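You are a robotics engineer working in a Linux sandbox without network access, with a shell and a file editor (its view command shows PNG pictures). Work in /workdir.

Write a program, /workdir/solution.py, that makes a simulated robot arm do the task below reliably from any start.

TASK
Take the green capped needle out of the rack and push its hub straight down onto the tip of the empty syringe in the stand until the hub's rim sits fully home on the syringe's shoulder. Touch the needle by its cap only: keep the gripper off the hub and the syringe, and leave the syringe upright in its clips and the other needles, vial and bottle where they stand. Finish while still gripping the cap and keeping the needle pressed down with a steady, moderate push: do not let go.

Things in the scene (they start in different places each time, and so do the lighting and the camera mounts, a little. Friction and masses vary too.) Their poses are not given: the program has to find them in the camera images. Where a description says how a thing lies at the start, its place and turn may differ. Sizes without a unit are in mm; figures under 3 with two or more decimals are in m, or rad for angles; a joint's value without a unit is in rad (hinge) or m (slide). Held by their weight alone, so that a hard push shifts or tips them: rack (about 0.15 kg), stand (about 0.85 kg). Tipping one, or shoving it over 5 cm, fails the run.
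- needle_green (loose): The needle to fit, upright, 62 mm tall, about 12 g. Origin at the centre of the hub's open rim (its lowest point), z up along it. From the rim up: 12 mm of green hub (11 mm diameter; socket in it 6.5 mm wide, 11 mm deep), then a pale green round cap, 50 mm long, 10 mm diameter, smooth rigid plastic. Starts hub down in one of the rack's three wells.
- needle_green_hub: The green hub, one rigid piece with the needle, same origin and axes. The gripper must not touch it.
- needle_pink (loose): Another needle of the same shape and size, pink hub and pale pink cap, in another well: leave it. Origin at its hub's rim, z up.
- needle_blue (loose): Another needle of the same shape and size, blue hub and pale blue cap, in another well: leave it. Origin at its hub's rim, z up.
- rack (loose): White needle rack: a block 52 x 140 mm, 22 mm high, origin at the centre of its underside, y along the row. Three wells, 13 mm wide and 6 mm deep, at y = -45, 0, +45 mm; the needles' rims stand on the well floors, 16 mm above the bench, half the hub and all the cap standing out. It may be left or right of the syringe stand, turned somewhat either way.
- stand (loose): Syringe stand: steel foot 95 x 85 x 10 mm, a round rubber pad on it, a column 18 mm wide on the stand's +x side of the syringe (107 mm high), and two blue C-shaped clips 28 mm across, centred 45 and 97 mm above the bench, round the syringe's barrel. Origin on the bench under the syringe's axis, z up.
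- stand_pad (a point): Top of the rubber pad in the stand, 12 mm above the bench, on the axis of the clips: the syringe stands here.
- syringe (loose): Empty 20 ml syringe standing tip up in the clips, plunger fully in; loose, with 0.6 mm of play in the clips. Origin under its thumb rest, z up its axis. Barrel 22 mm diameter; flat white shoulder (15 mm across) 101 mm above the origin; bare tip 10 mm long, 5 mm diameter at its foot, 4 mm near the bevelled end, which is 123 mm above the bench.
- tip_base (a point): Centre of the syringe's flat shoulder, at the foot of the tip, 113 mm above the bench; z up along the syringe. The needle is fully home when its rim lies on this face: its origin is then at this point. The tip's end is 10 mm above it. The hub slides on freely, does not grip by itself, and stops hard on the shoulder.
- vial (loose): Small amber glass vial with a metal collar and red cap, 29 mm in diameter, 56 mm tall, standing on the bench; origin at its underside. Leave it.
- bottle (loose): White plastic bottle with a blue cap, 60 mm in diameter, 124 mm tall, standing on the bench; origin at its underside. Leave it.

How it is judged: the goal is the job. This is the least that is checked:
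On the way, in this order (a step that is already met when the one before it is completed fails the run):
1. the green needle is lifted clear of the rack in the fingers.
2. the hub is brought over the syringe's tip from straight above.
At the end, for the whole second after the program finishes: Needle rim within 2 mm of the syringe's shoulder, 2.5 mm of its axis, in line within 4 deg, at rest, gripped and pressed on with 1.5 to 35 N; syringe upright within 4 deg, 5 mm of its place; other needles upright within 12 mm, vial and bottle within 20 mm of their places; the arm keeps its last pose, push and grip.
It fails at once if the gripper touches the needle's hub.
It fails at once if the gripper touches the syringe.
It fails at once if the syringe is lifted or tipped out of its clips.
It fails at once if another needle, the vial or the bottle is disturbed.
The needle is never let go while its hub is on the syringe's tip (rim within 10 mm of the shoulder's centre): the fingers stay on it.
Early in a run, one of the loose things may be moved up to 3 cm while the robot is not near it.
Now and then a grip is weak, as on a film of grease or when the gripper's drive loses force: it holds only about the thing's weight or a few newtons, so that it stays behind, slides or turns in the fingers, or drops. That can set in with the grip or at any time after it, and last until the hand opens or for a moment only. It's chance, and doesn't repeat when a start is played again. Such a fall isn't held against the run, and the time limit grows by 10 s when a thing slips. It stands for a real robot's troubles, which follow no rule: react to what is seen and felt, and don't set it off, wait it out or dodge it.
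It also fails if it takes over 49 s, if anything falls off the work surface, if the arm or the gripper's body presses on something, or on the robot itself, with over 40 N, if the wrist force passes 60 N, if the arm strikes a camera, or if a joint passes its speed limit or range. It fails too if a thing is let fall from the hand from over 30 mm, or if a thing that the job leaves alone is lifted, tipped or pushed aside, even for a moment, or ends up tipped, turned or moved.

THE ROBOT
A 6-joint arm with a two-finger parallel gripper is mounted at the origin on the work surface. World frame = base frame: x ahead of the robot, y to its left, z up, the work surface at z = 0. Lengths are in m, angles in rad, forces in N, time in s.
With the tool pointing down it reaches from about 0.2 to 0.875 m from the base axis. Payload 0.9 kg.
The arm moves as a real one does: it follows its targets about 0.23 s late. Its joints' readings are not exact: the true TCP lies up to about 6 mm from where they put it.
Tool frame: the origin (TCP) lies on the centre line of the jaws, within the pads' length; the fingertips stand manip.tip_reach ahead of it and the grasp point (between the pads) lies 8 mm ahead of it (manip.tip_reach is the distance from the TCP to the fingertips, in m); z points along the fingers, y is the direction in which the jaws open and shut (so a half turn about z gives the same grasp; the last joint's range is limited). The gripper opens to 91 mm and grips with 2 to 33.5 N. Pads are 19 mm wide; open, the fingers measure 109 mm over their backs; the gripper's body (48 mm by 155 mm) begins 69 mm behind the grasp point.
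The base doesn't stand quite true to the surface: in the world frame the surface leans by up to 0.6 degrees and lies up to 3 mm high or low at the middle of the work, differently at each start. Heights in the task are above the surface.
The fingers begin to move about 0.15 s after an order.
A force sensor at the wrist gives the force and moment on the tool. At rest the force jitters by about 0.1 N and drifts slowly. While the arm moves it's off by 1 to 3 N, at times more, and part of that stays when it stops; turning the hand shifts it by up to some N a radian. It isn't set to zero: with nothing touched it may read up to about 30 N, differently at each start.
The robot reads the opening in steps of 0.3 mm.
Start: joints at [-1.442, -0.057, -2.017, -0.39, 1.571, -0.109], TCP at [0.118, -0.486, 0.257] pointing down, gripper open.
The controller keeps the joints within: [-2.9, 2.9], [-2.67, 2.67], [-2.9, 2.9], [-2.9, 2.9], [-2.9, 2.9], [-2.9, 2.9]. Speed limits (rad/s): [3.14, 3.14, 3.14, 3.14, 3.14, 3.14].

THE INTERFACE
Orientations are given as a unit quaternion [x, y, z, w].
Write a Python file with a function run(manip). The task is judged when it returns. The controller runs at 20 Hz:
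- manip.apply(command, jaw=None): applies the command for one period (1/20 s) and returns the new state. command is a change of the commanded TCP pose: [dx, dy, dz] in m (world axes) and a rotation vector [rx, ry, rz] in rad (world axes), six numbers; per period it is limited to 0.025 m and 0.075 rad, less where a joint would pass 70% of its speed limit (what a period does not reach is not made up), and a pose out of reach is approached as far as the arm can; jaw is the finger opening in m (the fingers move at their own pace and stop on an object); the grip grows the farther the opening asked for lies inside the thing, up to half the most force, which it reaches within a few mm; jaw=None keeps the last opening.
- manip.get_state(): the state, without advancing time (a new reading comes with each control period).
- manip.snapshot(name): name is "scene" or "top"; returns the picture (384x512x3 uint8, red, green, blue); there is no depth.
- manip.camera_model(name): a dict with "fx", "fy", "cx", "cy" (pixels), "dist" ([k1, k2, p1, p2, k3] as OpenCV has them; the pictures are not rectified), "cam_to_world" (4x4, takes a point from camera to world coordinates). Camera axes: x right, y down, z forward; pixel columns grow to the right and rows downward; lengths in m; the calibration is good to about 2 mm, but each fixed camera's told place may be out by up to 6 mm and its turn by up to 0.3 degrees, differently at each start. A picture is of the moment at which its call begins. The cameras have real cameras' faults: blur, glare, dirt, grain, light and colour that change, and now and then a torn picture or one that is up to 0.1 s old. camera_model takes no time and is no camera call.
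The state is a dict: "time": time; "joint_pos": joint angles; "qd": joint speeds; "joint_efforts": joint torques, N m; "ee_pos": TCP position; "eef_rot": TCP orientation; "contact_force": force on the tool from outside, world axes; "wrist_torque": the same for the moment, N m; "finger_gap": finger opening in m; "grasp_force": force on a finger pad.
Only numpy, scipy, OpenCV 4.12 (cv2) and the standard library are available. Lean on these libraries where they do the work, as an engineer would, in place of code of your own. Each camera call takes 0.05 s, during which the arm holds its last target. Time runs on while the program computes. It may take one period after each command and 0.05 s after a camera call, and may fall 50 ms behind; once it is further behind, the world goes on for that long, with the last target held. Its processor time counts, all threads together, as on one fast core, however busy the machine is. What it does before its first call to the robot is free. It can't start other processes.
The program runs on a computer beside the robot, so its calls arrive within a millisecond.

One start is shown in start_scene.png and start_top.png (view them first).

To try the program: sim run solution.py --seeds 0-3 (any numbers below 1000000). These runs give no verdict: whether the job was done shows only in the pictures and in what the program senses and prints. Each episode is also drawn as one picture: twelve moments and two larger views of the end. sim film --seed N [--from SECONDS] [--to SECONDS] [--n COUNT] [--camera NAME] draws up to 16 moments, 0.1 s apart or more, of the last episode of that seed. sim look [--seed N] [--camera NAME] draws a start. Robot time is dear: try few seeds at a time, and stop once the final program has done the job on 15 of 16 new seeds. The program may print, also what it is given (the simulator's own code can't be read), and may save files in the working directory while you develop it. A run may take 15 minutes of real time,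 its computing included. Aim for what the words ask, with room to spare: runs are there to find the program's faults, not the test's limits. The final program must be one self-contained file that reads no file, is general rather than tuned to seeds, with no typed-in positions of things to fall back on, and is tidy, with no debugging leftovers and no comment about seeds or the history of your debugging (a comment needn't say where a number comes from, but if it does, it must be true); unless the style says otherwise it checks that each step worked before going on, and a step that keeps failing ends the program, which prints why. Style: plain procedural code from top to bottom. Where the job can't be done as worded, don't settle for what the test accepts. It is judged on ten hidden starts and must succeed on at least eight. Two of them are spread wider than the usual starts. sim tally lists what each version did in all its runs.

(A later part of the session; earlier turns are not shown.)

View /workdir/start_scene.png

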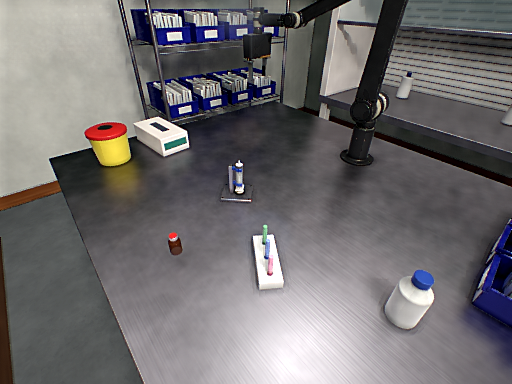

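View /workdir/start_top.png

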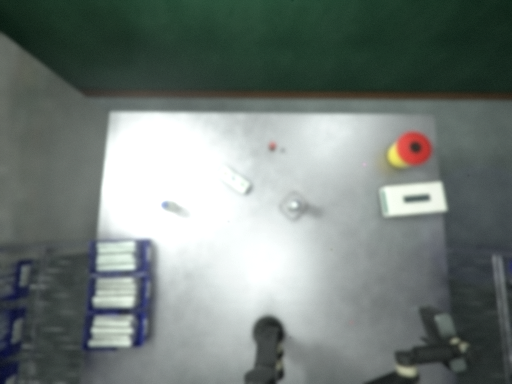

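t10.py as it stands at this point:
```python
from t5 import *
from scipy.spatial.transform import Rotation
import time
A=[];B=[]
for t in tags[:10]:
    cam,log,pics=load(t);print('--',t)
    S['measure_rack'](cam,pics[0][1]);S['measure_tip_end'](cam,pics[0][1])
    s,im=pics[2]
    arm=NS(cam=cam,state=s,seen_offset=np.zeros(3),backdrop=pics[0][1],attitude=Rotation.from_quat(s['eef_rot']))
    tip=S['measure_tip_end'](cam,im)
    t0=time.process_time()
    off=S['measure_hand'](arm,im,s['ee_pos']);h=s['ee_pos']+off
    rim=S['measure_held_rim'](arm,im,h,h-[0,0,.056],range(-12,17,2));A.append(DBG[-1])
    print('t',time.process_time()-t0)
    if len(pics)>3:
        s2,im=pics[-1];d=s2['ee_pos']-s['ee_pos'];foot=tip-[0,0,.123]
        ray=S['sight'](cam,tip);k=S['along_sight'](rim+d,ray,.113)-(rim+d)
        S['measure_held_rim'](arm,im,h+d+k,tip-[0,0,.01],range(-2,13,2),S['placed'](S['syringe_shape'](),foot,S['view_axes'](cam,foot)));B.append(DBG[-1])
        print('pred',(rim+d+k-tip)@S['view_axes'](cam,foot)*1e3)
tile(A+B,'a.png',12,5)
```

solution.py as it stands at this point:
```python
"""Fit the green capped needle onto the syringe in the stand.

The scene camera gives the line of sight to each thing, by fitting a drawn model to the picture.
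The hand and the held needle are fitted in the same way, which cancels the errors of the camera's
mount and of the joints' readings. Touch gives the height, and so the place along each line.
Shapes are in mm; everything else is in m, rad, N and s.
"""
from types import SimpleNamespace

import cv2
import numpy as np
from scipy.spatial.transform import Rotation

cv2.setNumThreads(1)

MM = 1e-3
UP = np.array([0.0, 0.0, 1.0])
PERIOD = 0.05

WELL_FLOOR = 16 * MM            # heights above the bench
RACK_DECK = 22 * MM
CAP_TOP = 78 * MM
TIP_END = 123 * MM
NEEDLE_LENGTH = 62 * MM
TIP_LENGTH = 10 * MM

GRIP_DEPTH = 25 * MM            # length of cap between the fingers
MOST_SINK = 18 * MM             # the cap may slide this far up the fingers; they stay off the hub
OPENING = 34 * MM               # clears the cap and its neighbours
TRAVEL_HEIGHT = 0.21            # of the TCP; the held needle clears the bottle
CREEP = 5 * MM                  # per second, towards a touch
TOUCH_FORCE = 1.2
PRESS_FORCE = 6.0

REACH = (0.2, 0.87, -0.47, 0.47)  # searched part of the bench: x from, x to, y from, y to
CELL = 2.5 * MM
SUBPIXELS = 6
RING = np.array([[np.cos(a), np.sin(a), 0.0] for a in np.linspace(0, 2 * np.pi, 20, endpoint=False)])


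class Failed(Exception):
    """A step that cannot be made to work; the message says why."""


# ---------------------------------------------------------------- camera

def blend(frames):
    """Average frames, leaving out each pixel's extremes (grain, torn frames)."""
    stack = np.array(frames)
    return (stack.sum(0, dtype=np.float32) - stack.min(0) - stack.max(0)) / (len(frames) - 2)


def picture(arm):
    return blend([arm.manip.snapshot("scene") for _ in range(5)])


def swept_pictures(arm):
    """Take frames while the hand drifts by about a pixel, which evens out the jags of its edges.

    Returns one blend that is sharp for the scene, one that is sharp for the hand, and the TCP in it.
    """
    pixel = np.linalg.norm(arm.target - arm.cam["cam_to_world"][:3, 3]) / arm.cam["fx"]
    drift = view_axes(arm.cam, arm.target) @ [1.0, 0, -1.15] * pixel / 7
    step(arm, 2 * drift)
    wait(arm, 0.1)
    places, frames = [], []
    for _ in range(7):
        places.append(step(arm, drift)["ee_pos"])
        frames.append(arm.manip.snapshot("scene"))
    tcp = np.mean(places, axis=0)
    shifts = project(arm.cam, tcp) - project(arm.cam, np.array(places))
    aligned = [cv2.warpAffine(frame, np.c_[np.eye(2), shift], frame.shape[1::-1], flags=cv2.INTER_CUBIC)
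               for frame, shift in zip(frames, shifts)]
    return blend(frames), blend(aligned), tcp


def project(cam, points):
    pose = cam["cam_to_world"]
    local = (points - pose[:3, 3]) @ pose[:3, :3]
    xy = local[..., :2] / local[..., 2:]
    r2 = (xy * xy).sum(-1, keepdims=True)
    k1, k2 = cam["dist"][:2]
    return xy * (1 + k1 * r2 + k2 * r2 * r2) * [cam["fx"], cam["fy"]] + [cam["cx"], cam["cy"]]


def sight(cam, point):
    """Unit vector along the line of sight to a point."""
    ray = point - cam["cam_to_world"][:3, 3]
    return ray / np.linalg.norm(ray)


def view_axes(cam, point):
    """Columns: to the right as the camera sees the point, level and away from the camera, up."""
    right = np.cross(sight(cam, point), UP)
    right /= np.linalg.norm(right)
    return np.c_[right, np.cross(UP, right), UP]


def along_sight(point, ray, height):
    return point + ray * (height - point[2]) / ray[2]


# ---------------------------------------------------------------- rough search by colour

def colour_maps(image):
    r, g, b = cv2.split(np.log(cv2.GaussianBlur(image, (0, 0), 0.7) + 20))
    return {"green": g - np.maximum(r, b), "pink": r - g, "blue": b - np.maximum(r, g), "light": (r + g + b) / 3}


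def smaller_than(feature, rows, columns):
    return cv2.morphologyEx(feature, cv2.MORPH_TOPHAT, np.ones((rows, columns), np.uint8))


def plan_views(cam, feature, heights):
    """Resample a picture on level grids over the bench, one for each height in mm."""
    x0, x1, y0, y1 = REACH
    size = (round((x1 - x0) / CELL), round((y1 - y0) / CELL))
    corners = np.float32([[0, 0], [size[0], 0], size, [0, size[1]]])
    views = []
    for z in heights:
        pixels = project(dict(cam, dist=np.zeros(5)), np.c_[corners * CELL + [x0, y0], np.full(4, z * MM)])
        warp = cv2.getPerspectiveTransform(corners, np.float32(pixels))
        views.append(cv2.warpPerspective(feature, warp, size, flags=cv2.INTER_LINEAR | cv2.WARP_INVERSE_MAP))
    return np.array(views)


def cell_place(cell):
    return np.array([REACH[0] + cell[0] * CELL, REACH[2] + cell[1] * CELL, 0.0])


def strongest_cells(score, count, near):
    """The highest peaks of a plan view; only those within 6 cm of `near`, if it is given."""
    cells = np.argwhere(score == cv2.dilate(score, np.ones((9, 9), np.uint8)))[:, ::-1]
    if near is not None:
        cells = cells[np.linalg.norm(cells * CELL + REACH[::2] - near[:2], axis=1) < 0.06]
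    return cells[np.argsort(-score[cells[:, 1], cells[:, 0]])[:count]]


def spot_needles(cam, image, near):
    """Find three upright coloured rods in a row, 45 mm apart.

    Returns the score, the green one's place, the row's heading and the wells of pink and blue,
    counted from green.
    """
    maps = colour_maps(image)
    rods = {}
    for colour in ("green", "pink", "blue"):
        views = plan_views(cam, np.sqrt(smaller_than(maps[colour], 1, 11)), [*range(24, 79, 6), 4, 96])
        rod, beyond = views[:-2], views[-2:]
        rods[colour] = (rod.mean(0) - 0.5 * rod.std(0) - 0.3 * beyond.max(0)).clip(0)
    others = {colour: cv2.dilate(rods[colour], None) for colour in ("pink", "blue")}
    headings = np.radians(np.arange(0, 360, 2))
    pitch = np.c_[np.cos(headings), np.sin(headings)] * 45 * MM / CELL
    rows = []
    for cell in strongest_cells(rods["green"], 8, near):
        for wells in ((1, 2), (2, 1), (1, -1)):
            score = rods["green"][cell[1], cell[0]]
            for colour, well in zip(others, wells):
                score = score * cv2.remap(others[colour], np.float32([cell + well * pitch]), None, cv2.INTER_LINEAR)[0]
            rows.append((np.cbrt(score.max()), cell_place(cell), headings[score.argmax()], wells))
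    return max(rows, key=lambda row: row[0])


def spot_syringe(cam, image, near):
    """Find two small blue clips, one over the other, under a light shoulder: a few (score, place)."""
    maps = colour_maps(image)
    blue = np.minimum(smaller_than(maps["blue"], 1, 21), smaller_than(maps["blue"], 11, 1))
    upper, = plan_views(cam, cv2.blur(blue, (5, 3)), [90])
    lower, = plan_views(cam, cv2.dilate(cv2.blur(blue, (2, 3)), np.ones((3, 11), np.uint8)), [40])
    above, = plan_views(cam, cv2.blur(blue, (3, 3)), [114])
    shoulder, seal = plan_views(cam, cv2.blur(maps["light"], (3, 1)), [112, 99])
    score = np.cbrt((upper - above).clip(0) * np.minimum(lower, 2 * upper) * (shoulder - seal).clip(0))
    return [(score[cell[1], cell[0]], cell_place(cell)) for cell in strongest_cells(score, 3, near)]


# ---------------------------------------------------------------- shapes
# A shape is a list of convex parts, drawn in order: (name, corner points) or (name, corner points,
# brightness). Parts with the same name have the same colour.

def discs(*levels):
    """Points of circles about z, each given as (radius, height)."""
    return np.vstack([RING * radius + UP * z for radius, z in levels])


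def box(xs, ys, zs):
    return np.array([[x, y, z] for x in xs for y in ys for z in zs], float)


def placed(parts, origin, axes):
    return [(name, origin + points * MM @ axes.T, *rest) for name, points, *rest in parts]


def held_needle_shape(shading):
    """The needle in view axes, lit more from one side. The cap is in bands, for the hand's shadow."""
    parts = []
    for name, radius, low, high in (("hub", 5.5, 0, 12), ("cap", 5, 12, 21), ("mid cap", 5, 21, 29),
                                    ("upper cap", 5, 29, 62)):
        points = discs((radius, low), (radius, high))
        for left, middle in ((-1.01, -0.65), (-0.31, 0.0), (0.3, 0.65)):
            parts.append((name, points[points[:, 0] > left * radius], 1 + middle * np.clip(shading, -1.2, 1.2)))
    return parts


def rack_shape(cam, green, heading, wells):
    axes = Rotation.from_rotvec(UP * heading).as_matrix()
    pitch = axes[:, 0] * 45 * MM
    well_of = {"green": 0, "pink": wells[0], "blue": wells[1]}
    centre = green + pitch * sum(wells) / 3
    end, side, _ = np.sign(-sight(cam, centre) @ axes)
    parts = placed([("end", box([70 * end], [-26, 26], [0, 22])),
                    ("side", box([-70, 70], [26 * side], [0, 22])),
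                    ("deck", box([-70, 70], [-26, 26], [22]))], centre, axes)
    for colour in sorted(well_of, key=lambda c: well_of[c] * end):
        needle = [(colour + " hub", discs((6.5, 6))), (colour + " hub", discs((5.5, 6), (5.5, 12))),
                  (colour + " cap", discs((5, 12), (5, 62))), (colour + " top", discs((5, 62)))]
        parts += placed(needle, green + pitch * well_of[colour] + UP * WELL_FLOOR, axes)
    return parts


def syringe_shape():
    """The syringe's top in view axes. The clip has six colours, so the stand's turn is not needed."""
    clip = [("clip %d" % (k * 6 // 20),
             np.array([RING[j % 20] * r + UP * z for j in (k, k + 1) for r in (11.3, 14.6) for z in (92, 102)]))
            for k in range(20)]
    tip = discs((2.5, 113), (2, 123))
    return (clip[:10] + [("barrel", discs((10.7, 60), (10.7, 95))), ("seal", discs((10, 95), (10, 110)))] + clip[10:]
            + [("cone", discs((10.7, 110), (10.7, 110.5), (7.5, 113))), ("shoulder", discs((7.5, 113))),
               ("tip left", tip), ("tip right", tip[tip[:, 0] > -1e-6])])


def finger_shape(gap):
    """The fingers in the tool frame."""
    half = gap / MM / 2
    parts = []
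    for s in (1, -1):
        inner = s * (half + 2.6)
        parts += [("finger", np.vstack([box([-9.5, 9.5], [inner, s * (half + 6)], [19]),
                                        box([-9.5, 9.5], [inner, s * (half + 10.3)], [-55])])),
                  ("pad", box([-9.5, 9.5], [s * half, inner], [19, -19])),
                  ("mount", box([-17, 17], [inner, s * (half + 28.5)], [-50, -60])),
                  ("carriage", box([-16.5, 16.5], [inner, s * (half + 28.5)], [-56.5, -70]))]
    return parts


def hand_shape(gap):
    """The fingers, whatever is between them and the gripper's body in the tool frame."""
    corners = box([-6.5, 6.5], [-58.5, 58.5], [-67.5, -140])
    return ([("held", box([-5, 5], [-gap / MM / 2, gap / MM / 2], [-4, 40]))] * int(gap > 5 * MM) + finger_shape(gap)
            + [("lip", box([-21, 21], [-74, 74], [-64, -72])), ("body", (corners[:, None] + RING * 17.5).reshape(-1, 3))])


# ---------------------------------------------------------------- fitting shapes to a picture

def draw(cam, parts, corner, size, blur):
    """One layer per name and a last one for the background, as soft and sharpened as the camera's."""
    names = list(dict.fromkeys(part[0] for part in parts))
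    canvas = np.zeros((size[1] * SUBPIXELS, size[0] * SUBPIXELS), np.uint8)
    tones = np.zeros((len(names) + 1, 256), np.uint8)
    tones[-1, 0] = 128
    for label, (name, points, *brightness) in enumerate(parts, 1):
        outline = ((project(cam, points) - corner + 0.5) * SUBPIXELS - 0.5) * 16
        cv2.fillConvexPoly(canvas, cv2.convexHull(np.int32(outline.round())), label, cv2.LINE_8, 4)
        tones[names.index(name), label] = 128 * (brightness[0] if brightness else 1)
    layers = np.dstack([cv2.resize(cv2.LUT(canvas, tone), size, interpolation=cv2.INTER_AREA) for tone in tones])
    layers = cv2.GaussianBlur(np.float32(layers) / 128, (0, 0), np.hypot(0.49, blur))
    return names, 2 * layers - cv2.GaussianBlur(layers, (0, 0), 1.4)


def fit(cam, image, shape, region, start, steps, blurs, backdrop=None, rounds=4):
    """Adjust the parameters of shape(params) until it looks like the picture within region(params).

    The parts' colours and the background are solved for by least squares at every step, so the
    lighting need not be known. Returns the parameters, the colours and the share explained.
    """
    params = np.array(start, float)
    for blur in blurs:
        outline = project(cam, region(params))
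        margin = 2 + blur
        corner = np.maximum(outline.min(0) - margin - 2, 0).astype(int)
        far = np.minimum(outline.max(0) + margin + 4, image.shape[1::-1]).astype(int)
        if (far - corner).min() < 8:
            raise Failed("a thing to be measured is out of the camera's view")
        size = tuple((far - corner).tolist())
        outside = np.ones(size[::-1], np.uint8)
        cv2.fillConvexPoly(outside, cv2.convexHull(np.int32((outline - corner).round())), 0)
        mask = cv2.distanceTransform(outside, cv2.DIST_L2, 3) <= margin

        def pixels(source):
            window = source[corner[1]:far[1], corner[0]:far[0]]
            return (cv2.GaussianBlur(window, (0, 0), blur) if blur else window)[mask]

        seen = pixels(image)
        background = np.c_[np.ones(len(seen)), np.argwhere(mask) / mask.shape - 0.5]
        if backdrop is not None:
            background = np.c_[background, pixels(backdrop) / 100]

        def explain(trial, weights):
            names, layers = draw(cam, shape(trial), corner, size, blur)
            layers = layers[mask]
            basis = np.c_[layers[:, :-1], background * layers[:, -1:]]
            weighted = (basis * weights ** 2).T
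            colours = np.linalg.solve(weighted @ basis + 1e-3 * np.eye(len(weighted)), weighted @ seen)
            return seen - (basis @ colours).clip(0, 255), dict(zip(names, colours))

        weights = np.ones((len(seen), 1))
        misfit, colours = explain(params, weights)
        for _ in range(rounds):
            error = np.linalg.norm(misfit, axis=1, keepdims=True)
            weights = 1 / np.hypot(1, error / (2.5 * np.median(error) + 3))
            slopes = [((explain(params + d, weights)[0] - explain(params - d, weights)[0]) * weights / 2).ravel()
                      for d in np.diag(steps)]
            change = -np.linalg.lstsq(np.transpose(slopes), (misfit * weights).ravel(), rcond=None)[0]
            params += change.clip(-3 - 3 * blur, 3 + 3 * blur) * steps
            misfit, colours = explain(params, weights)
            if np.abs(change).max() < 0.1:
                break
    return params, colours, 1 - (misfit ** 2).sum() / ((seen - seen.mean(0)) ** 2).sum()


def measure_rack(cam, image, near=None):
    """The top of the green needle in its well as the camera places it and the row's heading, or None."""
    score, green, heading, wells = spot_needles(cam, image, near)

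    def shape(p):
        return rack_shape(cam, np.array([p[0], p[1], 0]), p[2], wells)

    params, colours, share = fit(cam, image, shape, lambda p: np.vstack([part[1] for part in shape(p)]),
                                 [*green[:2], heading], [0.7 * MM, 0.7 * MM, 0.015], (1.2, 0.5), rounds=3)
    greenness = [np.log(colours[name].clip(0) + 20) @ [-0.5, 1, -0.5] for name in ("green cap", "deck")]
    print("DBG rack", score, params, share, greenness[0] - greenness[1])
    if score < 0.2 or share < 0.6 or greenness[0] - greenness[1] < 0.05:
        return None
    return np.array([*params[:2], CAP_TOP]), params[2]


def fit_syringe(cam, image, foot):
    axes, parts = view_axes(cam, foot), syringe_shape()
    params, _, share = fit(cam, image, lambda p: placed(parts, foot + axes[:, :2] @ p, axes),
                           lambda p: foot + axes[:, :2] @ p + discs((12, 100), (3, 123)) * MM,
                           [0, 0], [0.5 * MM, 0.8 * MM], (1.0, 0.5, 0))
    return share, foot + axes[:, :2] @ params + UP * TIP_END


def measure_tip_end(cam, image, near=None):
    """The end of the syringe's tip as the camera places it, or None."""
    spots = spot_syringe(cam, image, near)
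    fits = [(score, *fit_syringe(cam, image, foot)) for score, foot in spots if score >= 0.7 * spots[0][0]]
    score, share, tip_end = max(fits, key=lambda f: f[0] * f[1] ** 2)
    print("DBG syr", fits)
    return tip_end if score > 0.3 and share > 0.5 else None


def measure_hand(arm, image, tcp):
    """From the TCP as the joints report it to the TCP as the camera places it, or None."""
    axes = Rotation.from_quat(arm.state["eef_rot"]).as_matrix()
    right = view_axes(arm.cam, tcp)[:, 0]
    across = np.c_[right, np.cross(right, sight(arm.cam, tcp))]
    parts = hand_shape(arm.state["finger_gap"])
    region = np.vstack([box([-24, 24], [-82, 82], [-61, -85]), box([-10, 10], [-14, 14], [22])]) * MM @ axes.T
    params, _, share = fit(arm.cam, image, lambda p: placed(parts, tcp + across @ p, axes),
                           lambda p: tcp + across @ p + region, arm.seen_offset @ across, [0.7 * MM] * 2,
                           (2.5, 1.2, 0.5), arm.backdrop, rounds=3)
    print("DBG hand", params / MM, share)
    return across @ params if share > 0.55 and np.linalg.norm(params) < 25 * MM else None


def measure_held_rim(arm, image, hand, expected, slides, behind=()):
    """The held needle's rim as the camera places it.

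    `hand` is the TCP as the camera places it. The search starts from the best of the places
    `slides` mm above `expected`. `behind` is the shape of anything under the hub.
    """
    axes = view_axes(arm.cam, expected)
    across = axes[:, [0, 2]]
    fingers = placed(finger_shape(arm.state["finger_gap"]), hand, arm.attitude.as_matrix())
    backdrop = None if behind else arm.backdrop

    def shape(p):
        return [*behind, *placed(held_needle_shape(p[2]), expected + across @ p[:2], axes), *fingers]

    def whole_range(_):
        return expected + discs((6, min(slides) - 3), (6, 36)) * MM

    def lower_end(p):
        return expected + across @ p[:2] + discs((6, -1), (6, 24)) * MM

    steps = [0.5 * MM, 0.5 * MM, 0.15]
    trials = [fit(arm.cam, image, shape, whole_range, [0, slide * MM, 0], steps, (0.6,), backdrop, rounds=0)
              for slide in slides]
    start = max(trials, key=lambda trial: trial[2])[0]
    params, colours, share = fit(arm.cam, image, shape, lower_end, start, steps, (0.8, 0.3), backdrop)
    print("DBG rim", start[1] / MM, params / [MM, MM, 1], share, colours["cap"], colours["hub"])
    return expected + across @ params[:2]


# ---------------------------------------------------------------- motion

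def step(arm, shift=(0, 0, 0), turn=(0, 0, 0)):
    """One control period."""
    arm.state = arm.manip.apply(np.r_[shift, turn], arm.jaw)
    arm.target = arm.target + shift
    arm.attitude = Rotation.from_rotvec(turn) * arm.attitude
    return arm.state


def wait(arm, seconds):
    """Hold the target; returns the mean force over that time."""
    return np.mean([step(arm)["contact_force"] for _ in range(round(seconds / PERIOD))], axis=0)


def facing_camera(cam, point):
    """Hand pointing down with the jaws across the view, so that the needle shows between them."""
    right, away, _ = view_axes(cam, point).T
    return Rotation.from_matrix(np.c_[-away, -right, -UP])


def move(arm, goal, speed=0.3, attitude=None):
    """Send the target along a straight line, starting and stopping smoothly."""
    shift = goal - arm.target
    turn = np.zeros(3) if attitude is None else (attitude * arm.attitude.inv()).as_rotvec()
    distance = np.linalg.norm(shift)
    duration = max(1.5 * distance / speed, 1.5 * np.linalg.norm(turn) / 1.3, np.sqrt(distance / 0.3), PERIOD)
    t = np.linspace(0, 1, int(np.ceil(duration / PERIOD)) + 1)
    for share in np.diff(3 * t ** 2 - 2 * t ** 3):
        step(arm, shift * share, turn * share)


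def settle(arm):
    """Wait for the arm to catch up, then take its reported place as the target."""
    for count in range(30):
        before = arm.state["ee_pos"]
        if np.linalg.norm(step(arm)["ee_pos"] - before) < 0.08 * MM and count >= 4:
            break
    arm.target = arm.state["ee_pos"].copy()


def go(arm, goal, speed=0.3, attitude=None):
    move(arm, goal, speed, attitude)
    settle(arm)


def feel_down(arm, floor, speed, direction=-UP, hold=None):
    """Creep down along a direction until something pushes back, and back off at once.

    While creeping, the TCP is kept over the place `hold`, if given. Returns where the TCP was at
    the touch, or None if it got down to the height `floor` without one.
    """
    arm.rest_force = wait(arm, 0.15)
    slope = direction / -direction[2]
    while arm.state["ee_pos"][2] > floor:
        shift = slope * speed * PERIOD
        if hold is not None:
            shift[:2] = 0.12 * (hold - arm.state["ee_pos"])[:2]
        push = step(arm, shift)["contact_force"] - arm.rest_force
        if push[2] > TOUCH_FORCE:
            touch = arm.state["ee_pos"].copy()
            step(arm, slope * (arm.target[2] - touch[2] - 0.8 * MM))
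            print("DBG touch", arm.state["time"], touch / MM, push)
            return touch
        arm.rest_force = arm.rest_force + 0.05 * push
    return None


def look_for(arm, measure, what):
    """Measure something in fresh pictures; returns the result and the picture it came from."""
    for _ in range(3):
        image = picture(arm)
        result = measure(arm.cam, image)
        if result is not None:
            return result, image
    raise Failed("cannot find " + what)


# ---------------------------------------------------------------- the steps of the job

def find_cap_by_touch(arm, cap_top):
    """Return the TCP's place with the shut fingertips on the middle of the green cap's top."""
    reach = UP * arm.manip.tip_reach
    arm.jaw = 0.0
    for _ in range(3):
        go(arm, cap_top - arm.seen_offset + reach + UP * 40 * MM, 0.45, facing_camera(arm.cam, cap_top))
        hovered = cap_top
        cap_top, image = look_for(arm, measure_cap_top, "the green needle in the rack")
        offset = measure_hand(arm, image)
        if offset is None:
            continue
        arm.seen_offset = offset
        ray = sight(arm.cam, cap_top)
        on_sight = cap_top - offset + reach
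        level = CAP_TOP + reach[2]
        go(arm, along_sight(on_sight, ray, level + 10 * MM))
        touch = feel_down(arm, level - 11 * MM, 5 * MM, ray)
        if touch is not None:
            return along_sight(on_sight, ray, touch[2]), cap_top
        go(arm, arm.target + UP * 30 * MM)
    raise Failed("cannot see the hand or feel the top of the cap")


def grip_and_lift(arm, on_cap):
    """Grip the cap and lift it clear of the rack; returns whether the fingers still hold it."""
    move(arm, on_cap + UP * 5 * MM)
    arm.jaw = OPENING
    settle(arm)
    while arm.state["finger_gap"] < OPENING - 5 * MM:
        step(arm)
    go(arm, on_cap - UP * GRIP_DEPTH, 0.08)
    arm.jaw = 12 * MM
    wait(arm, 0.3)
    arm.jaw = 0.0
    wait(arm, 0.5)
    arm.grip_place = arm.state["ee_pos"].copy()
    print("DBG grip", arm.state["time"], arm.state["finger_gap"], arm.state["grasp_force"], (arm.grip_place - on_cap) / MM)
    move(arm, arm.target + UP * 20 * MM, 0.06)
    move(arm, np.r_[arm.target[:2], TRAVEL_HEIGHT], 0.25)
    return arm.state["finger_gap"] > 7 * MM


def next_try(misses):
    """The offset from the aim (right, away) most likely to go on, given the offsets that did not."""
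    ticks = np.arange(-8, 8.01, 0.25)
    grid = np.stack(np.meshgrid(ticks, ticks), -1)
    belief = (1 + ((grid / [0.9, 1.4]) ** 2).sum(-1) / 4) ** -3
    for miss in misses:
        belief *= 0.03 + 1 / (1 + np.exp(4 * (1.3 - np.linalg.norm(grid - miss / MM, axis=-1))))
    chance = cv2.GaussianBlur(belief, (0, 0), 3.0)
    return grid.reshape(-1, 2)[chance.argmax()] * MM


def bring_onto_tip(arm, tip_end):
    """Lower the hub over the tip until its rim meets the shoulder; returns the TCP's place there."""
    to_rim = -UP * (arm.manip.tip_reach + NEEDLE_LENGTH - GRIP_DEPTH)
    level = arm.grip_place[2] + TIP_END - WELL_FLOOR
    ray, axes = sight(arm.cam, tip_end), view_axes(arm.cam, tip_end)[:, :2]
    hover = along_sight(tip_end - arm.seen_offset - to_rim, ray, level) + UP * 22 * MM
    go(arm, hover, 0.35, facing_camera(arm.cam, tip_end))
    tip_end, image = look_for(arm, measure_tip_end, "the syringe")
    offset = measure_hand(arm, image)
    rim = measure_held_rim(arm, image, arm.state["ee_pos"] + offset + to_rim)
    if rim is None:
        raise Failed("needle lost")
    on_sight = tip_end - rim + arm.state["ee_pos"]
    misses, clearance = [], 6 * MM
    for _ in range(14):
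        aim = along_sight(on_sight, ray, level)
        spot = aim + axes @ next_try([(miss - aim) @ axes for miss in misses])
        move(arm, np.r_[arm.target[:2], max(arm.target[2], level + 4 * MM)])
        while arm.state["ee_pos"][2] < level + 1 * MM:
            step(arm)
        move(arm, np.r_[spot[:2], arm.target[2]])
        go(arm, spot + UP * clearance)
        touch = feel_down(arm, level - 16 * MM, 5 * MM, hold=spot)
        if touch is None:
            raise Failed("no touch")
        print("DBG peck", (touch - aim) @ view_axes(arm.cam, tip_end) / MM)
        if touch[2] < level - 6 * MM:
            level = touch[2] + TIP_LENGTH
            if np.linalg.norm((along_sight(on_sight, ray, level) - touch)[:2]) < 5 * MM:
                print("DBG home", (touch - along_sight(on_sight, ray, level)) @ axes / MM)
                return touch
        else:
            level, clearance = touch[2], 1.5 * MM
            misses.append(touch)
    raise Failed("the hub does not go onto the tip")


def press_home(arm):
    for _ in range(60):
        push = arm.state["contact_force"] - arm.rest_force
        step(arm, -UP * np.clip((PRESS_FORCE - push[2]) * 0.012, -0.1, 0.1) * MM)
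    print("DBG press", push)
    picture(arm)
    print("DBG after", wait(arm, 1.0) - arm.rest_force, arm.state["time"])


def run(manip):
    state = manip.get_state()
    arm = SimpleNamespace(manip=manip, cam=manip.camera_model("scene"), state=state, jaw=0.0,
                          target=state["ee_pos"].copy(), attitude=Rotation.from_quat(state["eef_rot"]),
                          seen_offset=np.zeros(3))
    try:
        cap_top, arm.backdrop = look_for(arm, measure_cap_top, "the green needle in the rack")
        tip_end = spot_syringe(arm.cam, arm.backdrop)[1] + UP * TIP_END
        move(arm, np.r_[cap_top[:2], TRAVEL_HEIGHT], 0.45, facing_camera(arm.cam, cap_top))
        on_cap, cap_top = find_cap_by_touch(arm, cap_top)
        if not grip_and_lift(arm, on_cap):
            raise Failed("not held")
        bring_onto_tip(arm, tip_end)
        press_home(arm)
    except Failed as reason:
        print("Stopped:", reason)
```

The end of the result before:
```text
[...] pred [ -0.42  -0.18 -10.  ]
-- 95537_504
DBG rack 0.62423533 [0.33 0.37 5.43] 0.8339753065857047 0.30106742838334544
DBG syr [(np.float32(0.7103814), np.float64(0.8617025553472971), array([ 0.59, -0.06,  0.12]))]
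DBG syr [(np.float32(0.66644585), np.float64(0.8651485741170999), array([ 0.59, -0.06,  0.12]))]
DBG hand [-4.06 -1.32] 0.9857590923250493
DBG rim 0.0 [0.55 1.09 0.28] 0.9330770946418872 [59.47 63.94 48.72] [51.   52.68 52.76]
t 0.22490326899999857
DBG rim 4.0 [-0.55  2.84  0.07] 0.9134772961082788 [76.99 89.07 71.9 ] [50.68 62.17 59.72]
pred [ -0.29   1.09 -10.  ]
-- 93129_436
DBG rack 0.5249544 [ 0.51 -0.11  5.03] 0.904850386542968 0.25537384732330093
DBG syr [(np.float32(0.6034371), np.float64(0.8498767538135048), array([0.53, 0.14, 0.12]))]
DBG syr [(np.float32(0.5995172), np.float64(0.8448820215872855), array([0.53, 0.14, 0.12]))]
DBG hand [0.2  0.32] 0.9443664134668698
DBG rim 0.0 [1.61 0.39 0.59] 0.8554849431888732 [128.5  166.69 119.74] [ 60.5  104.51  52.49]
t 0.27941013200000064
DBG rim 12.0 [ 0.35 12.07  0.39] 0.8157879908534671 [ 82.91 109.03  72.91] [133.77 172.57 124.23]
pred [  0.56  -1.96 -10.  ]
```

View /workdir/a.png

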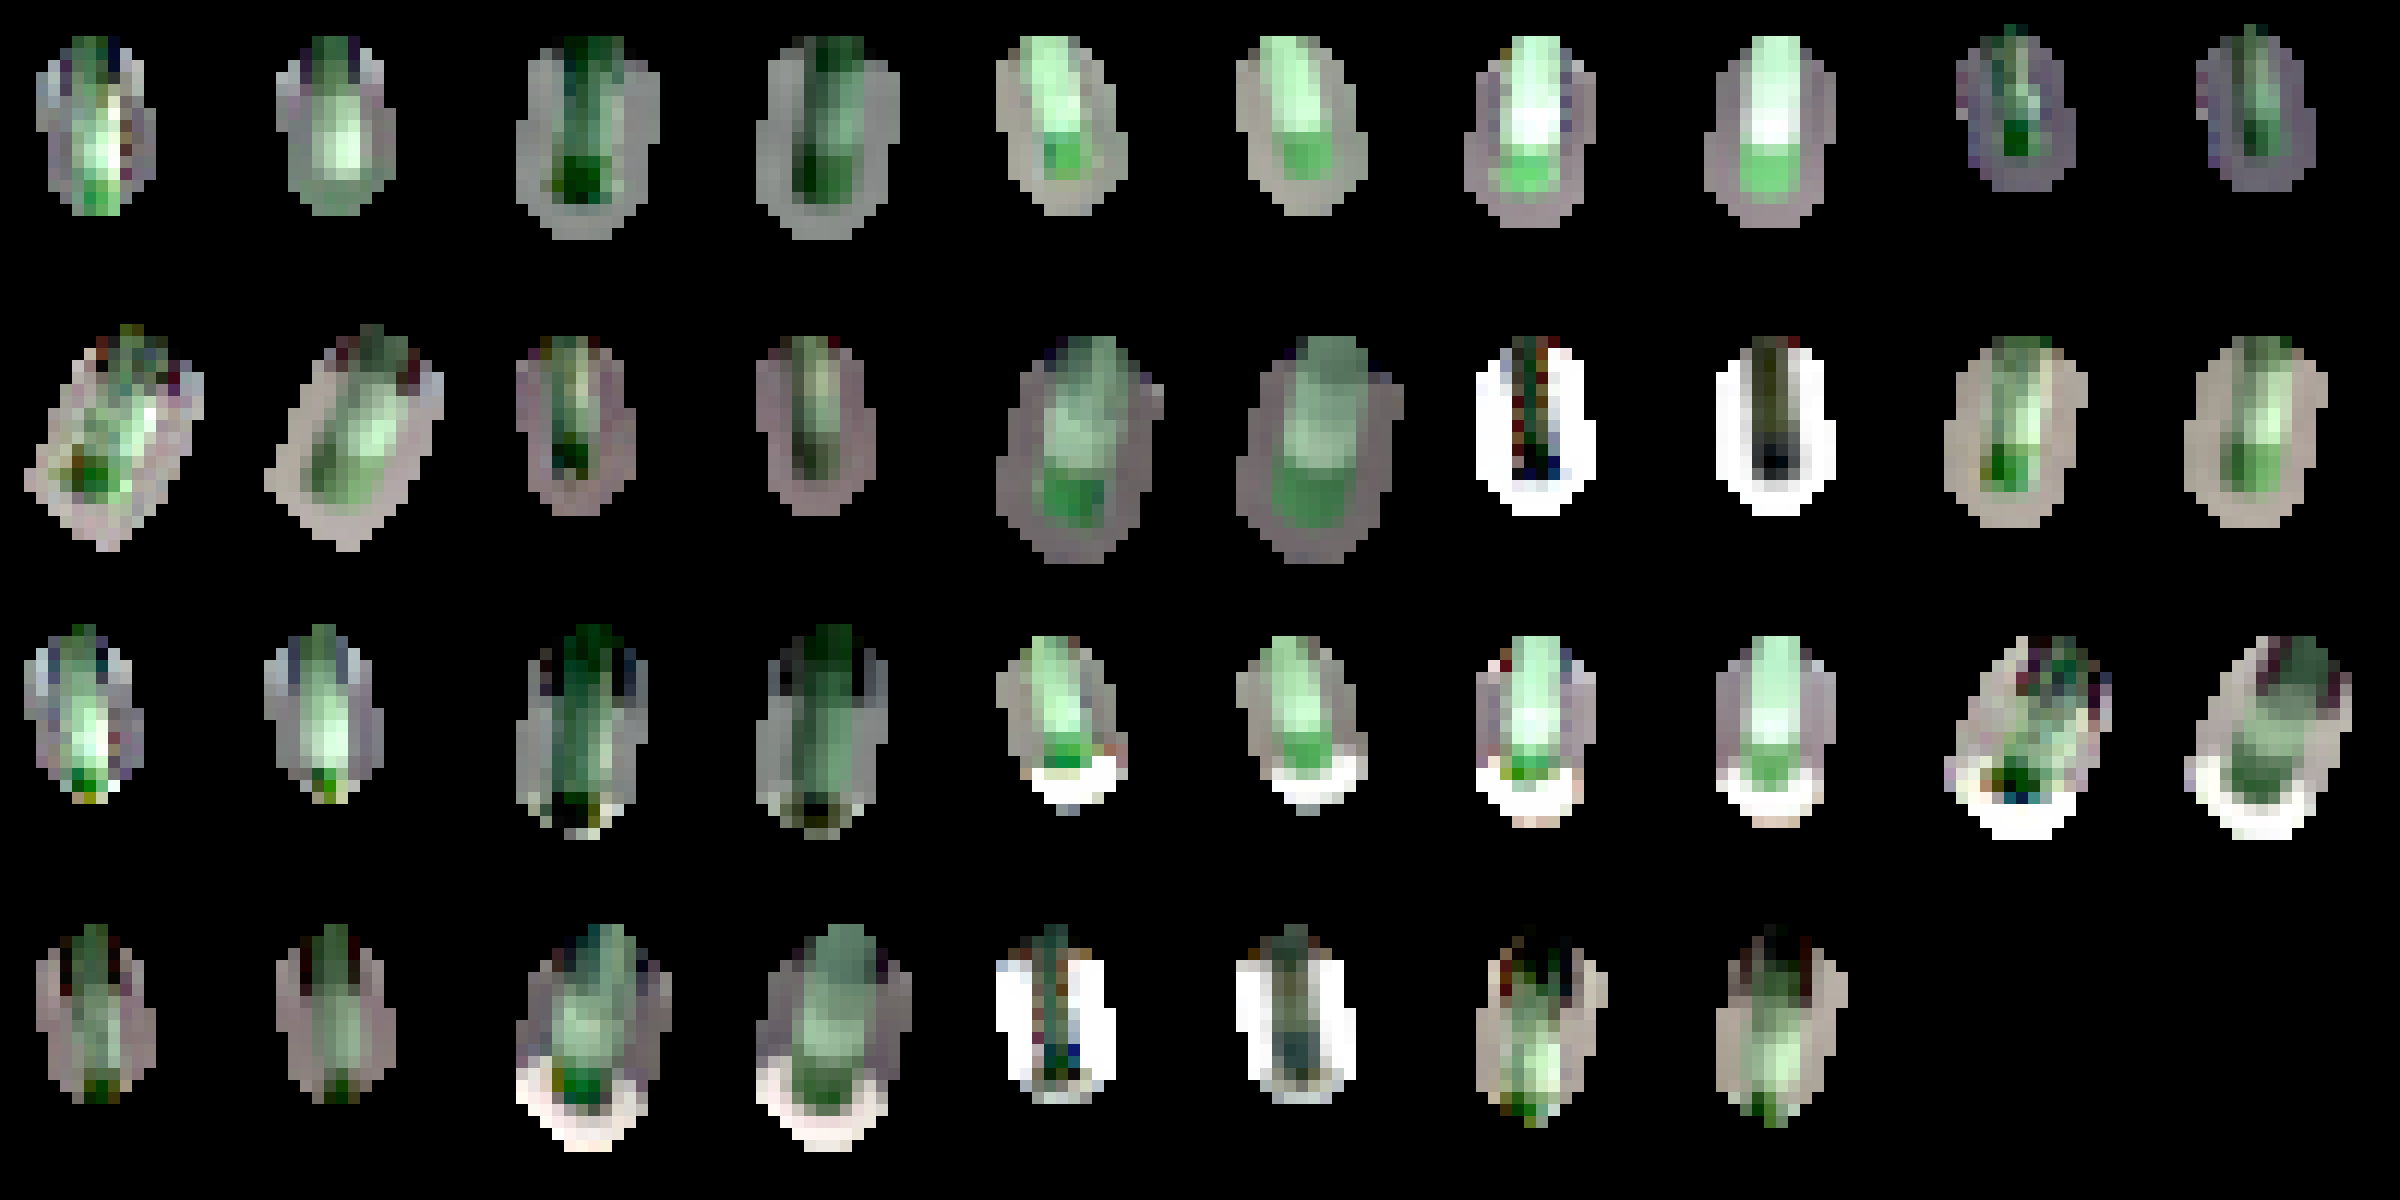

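```bash
cd /workdir; python3 - <<'E'
s=open('solution.py').read()
def sub(a,b):
    global s
    assert s.count(a)==1,a
    s=s.replace(a,b)
def between(a,b,new):
    global s
    i=s.index(a);j=s.index(b,i) if b else len(s)
    s=s[:i]+new+s[j:]
between('def held_needle_shape','def rack_shape','''def held_needle_shape(shadow):
    """The needle, its cap growing darker towards the hand."""
    bands = [("cap", discs((5, z), (5, 62)), np.exp(-abs(shadow) * (z - 12) / 20)) for z in range(12, 37, 6)]
    return [("hub", discs((5.5, 0), (5.5, 12))), *bands]


''')
sub("[0, slide * MM, 0], steps","[0, slide * MM, 0.4], steps")
sub("key=lambda trial: trial[2])[0]","key=lambda trial: trial[2] * (trial[1][\"hub\"][0] < trial[1][\"cap\"][0]))[0]\n    print('DBG',np.array([t[2]*np.sign(t[1]['cap'][0]-t[1]['hub'][0]) for t in trials]))")
open('solution.py','w').write(s)
E
python3 t10.py | grep -v 'rack\|syr\|hand'
```

```text
-- 92044_474
DBG [ 0.52  0.56  0.59  0.63  0.67  0.7   0.7   0.69  0.68 -0.69 -0.72 -0.75 -0.76 -0.75 -0.72]
DBG rim 0.0 [1.42 0.18 0.93] 0.6287728699106702 [159.76 226.12 165.06] [ 59.04 124.04  63.77]
t 0.22920958000000002
DBG [ 0.82  0.88  0.87  0.88  0.87  0.88 -0.91 -0.92]
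DBG rim 8.0 [-0.06 11.09  0.97] 0.8048073467455699 [131.72 193.16 137.9 ] [147.76 203.9  155.34]
pred [ -0.78   2.15 -10.  ]
-- 92724_455
DBG [-0.81 -0.8  -0.79 -0.78 -0.8   0.83  0.85  0.84 -0.81 -0.77 -0.74 -0.72 -0.71 -0.71 -0.71]
DBG rim 0.0 [0.24 0.86 1.3 ] 0.7304976194617918 [48.23 92.35 61.61] [20.59 44.28 20.9 ]
t 0.27865065499999986
DBG [-0.8   0.81 -0.8  -0.81 -0.82 -0.82 -0.83 -0.83]
DBG rim 0.0 [-1.25 -0.51  0.71] 0.8391669177379346 [43.58 81.16 55.1 ] [30.1  40.82 28.42]
pred [ -0.7   -1.88 -10.  ]
-- 93873_505
DBG [ 0.56  0.59  0.63  0.7   0.76  0.84  0.91  0.94  0.94  0.91  0.89  0.89  0.9  -0.91 -0.91]
DBG rim 2.0 [0.84 2.04 0.13] 0.8939613593515763 [158.85 232.83 165.36] [ 68.07 145.16  72.01]
t 0.20166013199999977
DBG [ 0.82  0.91  0.94  0.91  0.89  0.89  0.91 -0.92]
DBG rim 2.0 [-0.45  1.47  0.37] 0.9103565369177153 [157.06 229.51 160.33] [ 68.95 142.02  73.87]
pred [ -0.44   0.72 -10.  ]
-- 93367_449
DBG [ 0.51  0.59  0.66  0.75  0.85  0.92  0.94  0.92  0.87  0.85  0.86 -0.88 -0.87 -0.83 -0.75]
DBG rim 0.0 [-0.1  -0.81  0.24] 0.9337291645465086 [213.67 254.32 225.15] [ 84.17 175.89  92.38]
t 0.23702676099999964
DBG [ 0.79  0.9   0.91  0.88  0.84  0.83  0.87 -0.89]
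DBG rim 2.0 [-0.16  0.55  0.21] 0.8340864006682592 [188.22 248.42 202.04] [ 86.67 149.68  83.86]
pred [ -0.43  -0.28 -10.  ]
-- 93953_259
DBG [-0.76 -0.77 -0.77  0.79  0.81  0.82  0.83  0.82  0.8   0.79 -0.79 -0.79 -0.8  -0.8  -0.8 ]
DBG rim 0.0 [-0.21  0.15  0.53] 0.574255924436659 [42.45 67.07 50.2 ] [16.58 42.08 21.96]
t 0.21662316500000056
-- 92677_490
DBG [-0.78 -0.8  -0.81 -0.82 -0.82 -0.82 -0.83  0.84  0.86  0.87  0.86  0.84 -0.82 -0.81 -0.82]
DBG rim 6.0 [-0.49  6.44  1.21] 0.6171939647169538 [120.38 161.63 117.85] [65.83 98.71 56.34]
t 0.24772970400000016
DBG [-0.84  0.89  0.88 -0.89 -0.9  -0.91 -0.92 -0.92]
DBG rim 0.0 [-0.27  0.84  1.21] 0.8642534739502048 [110.14 146.85 105.96] [54.99 81.61 53.52]
pred [  0.3   -0.88 -10.  ]
-- 92579_476
DBG [-0.65 -0.65 -0.65 -0.65 -0.67  0.72  0.76  0.79  0.79  0.76  0.71  0.67  0.65 -0.65 -0.66]
DBG rim 2.0 [-0.28  2.33  0.58] 0.4486523901620173 [67.37 89.5  60.32] [22.76 31.71 20.57]
t 0.2156725219999993
DBG [ 0.75  0.77  0.76  0.79 -0.79 -0.8  -0.81 -0.82]
DBG rim 4.0 [-0.65  3.28  0.56] 0.6883981793486026 [74.59 98.45 71.51] [55.95 67.27 46.34]
pred [ -0.74   0.17 -10.  ]
-- 91224_473
DBG [ 0.75  0.78  0.81  0.84  0.87  0.9   0.91  0.9   0.88  0.87 -0.88 -0.9  -0.92 -0.91 -0.89]
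DBG rim 0.0 [-0.49  0.23  0.63] 0.7617969290283855 [ 98.39 140.35 104.7 ] [36.19 78.81 42.27]
t 0.3086035339999995
DBG [ 0.86  0.92  0.92  0.91  0.9  -0.89 -0.89 -0.89]
DBG rim 2.0 [0.2  0.86 0.62] 0.9158404639442616 [ 97.49 138.53 102.7 ] [46.93 70.35 42.98]
pred [ -0.73   0.13 -10.  ]
-- 95537_504
DBG [-0.98 -0.97 -0.95 -0.93 -0.94 -0.96  0.98  0.97  0.94  0.9  -0.86 -0.82 -0.78 -0.74 -0.72]
DBG rim 0.0 [0.31 1.05 0.77] 0.9339725991550887 [66.57 70.03 53.71] [51.23 52.32 52.77]
t 0.18344176799999978
DBG [ 0.94  0.94  0.94  0.95  0.95 -0.94 -0.93 -0.93]
DBG rim 4.0 [-0.55  3.52  0.8 ] 0.9148802517164814 [84.78 95.79 75.57] [57.23 68.3  63.5 ]
pred [ -0.53   1.01 -10.  ]
-- 93129_436
DBG [-0.64 -0.64 -0.65 -0.66  0.69  0.72  0.74  0.72  0.7  -0.68 -0.69 -0.7  -0.72 -0.73 -0.74]
DBG rim 0.0 [0.03 0.61 1.04] 0.5919635461625409 [123.44 163.56 111.25] [ 59.82 104.25  50.32]
t 0.28037730299999986
DBG [ 0.75  0.76  0.75 -0.77 -0.79 -0.81 -0.84 -0.86]
DBG rim 0.0 [-0.37 -0.31  0.86] 0.7799502893550703 [141.73 183.72 127.29] [71.55 91.27 52.06]
pred [ -1.02  -1.65 -10.  ]
```

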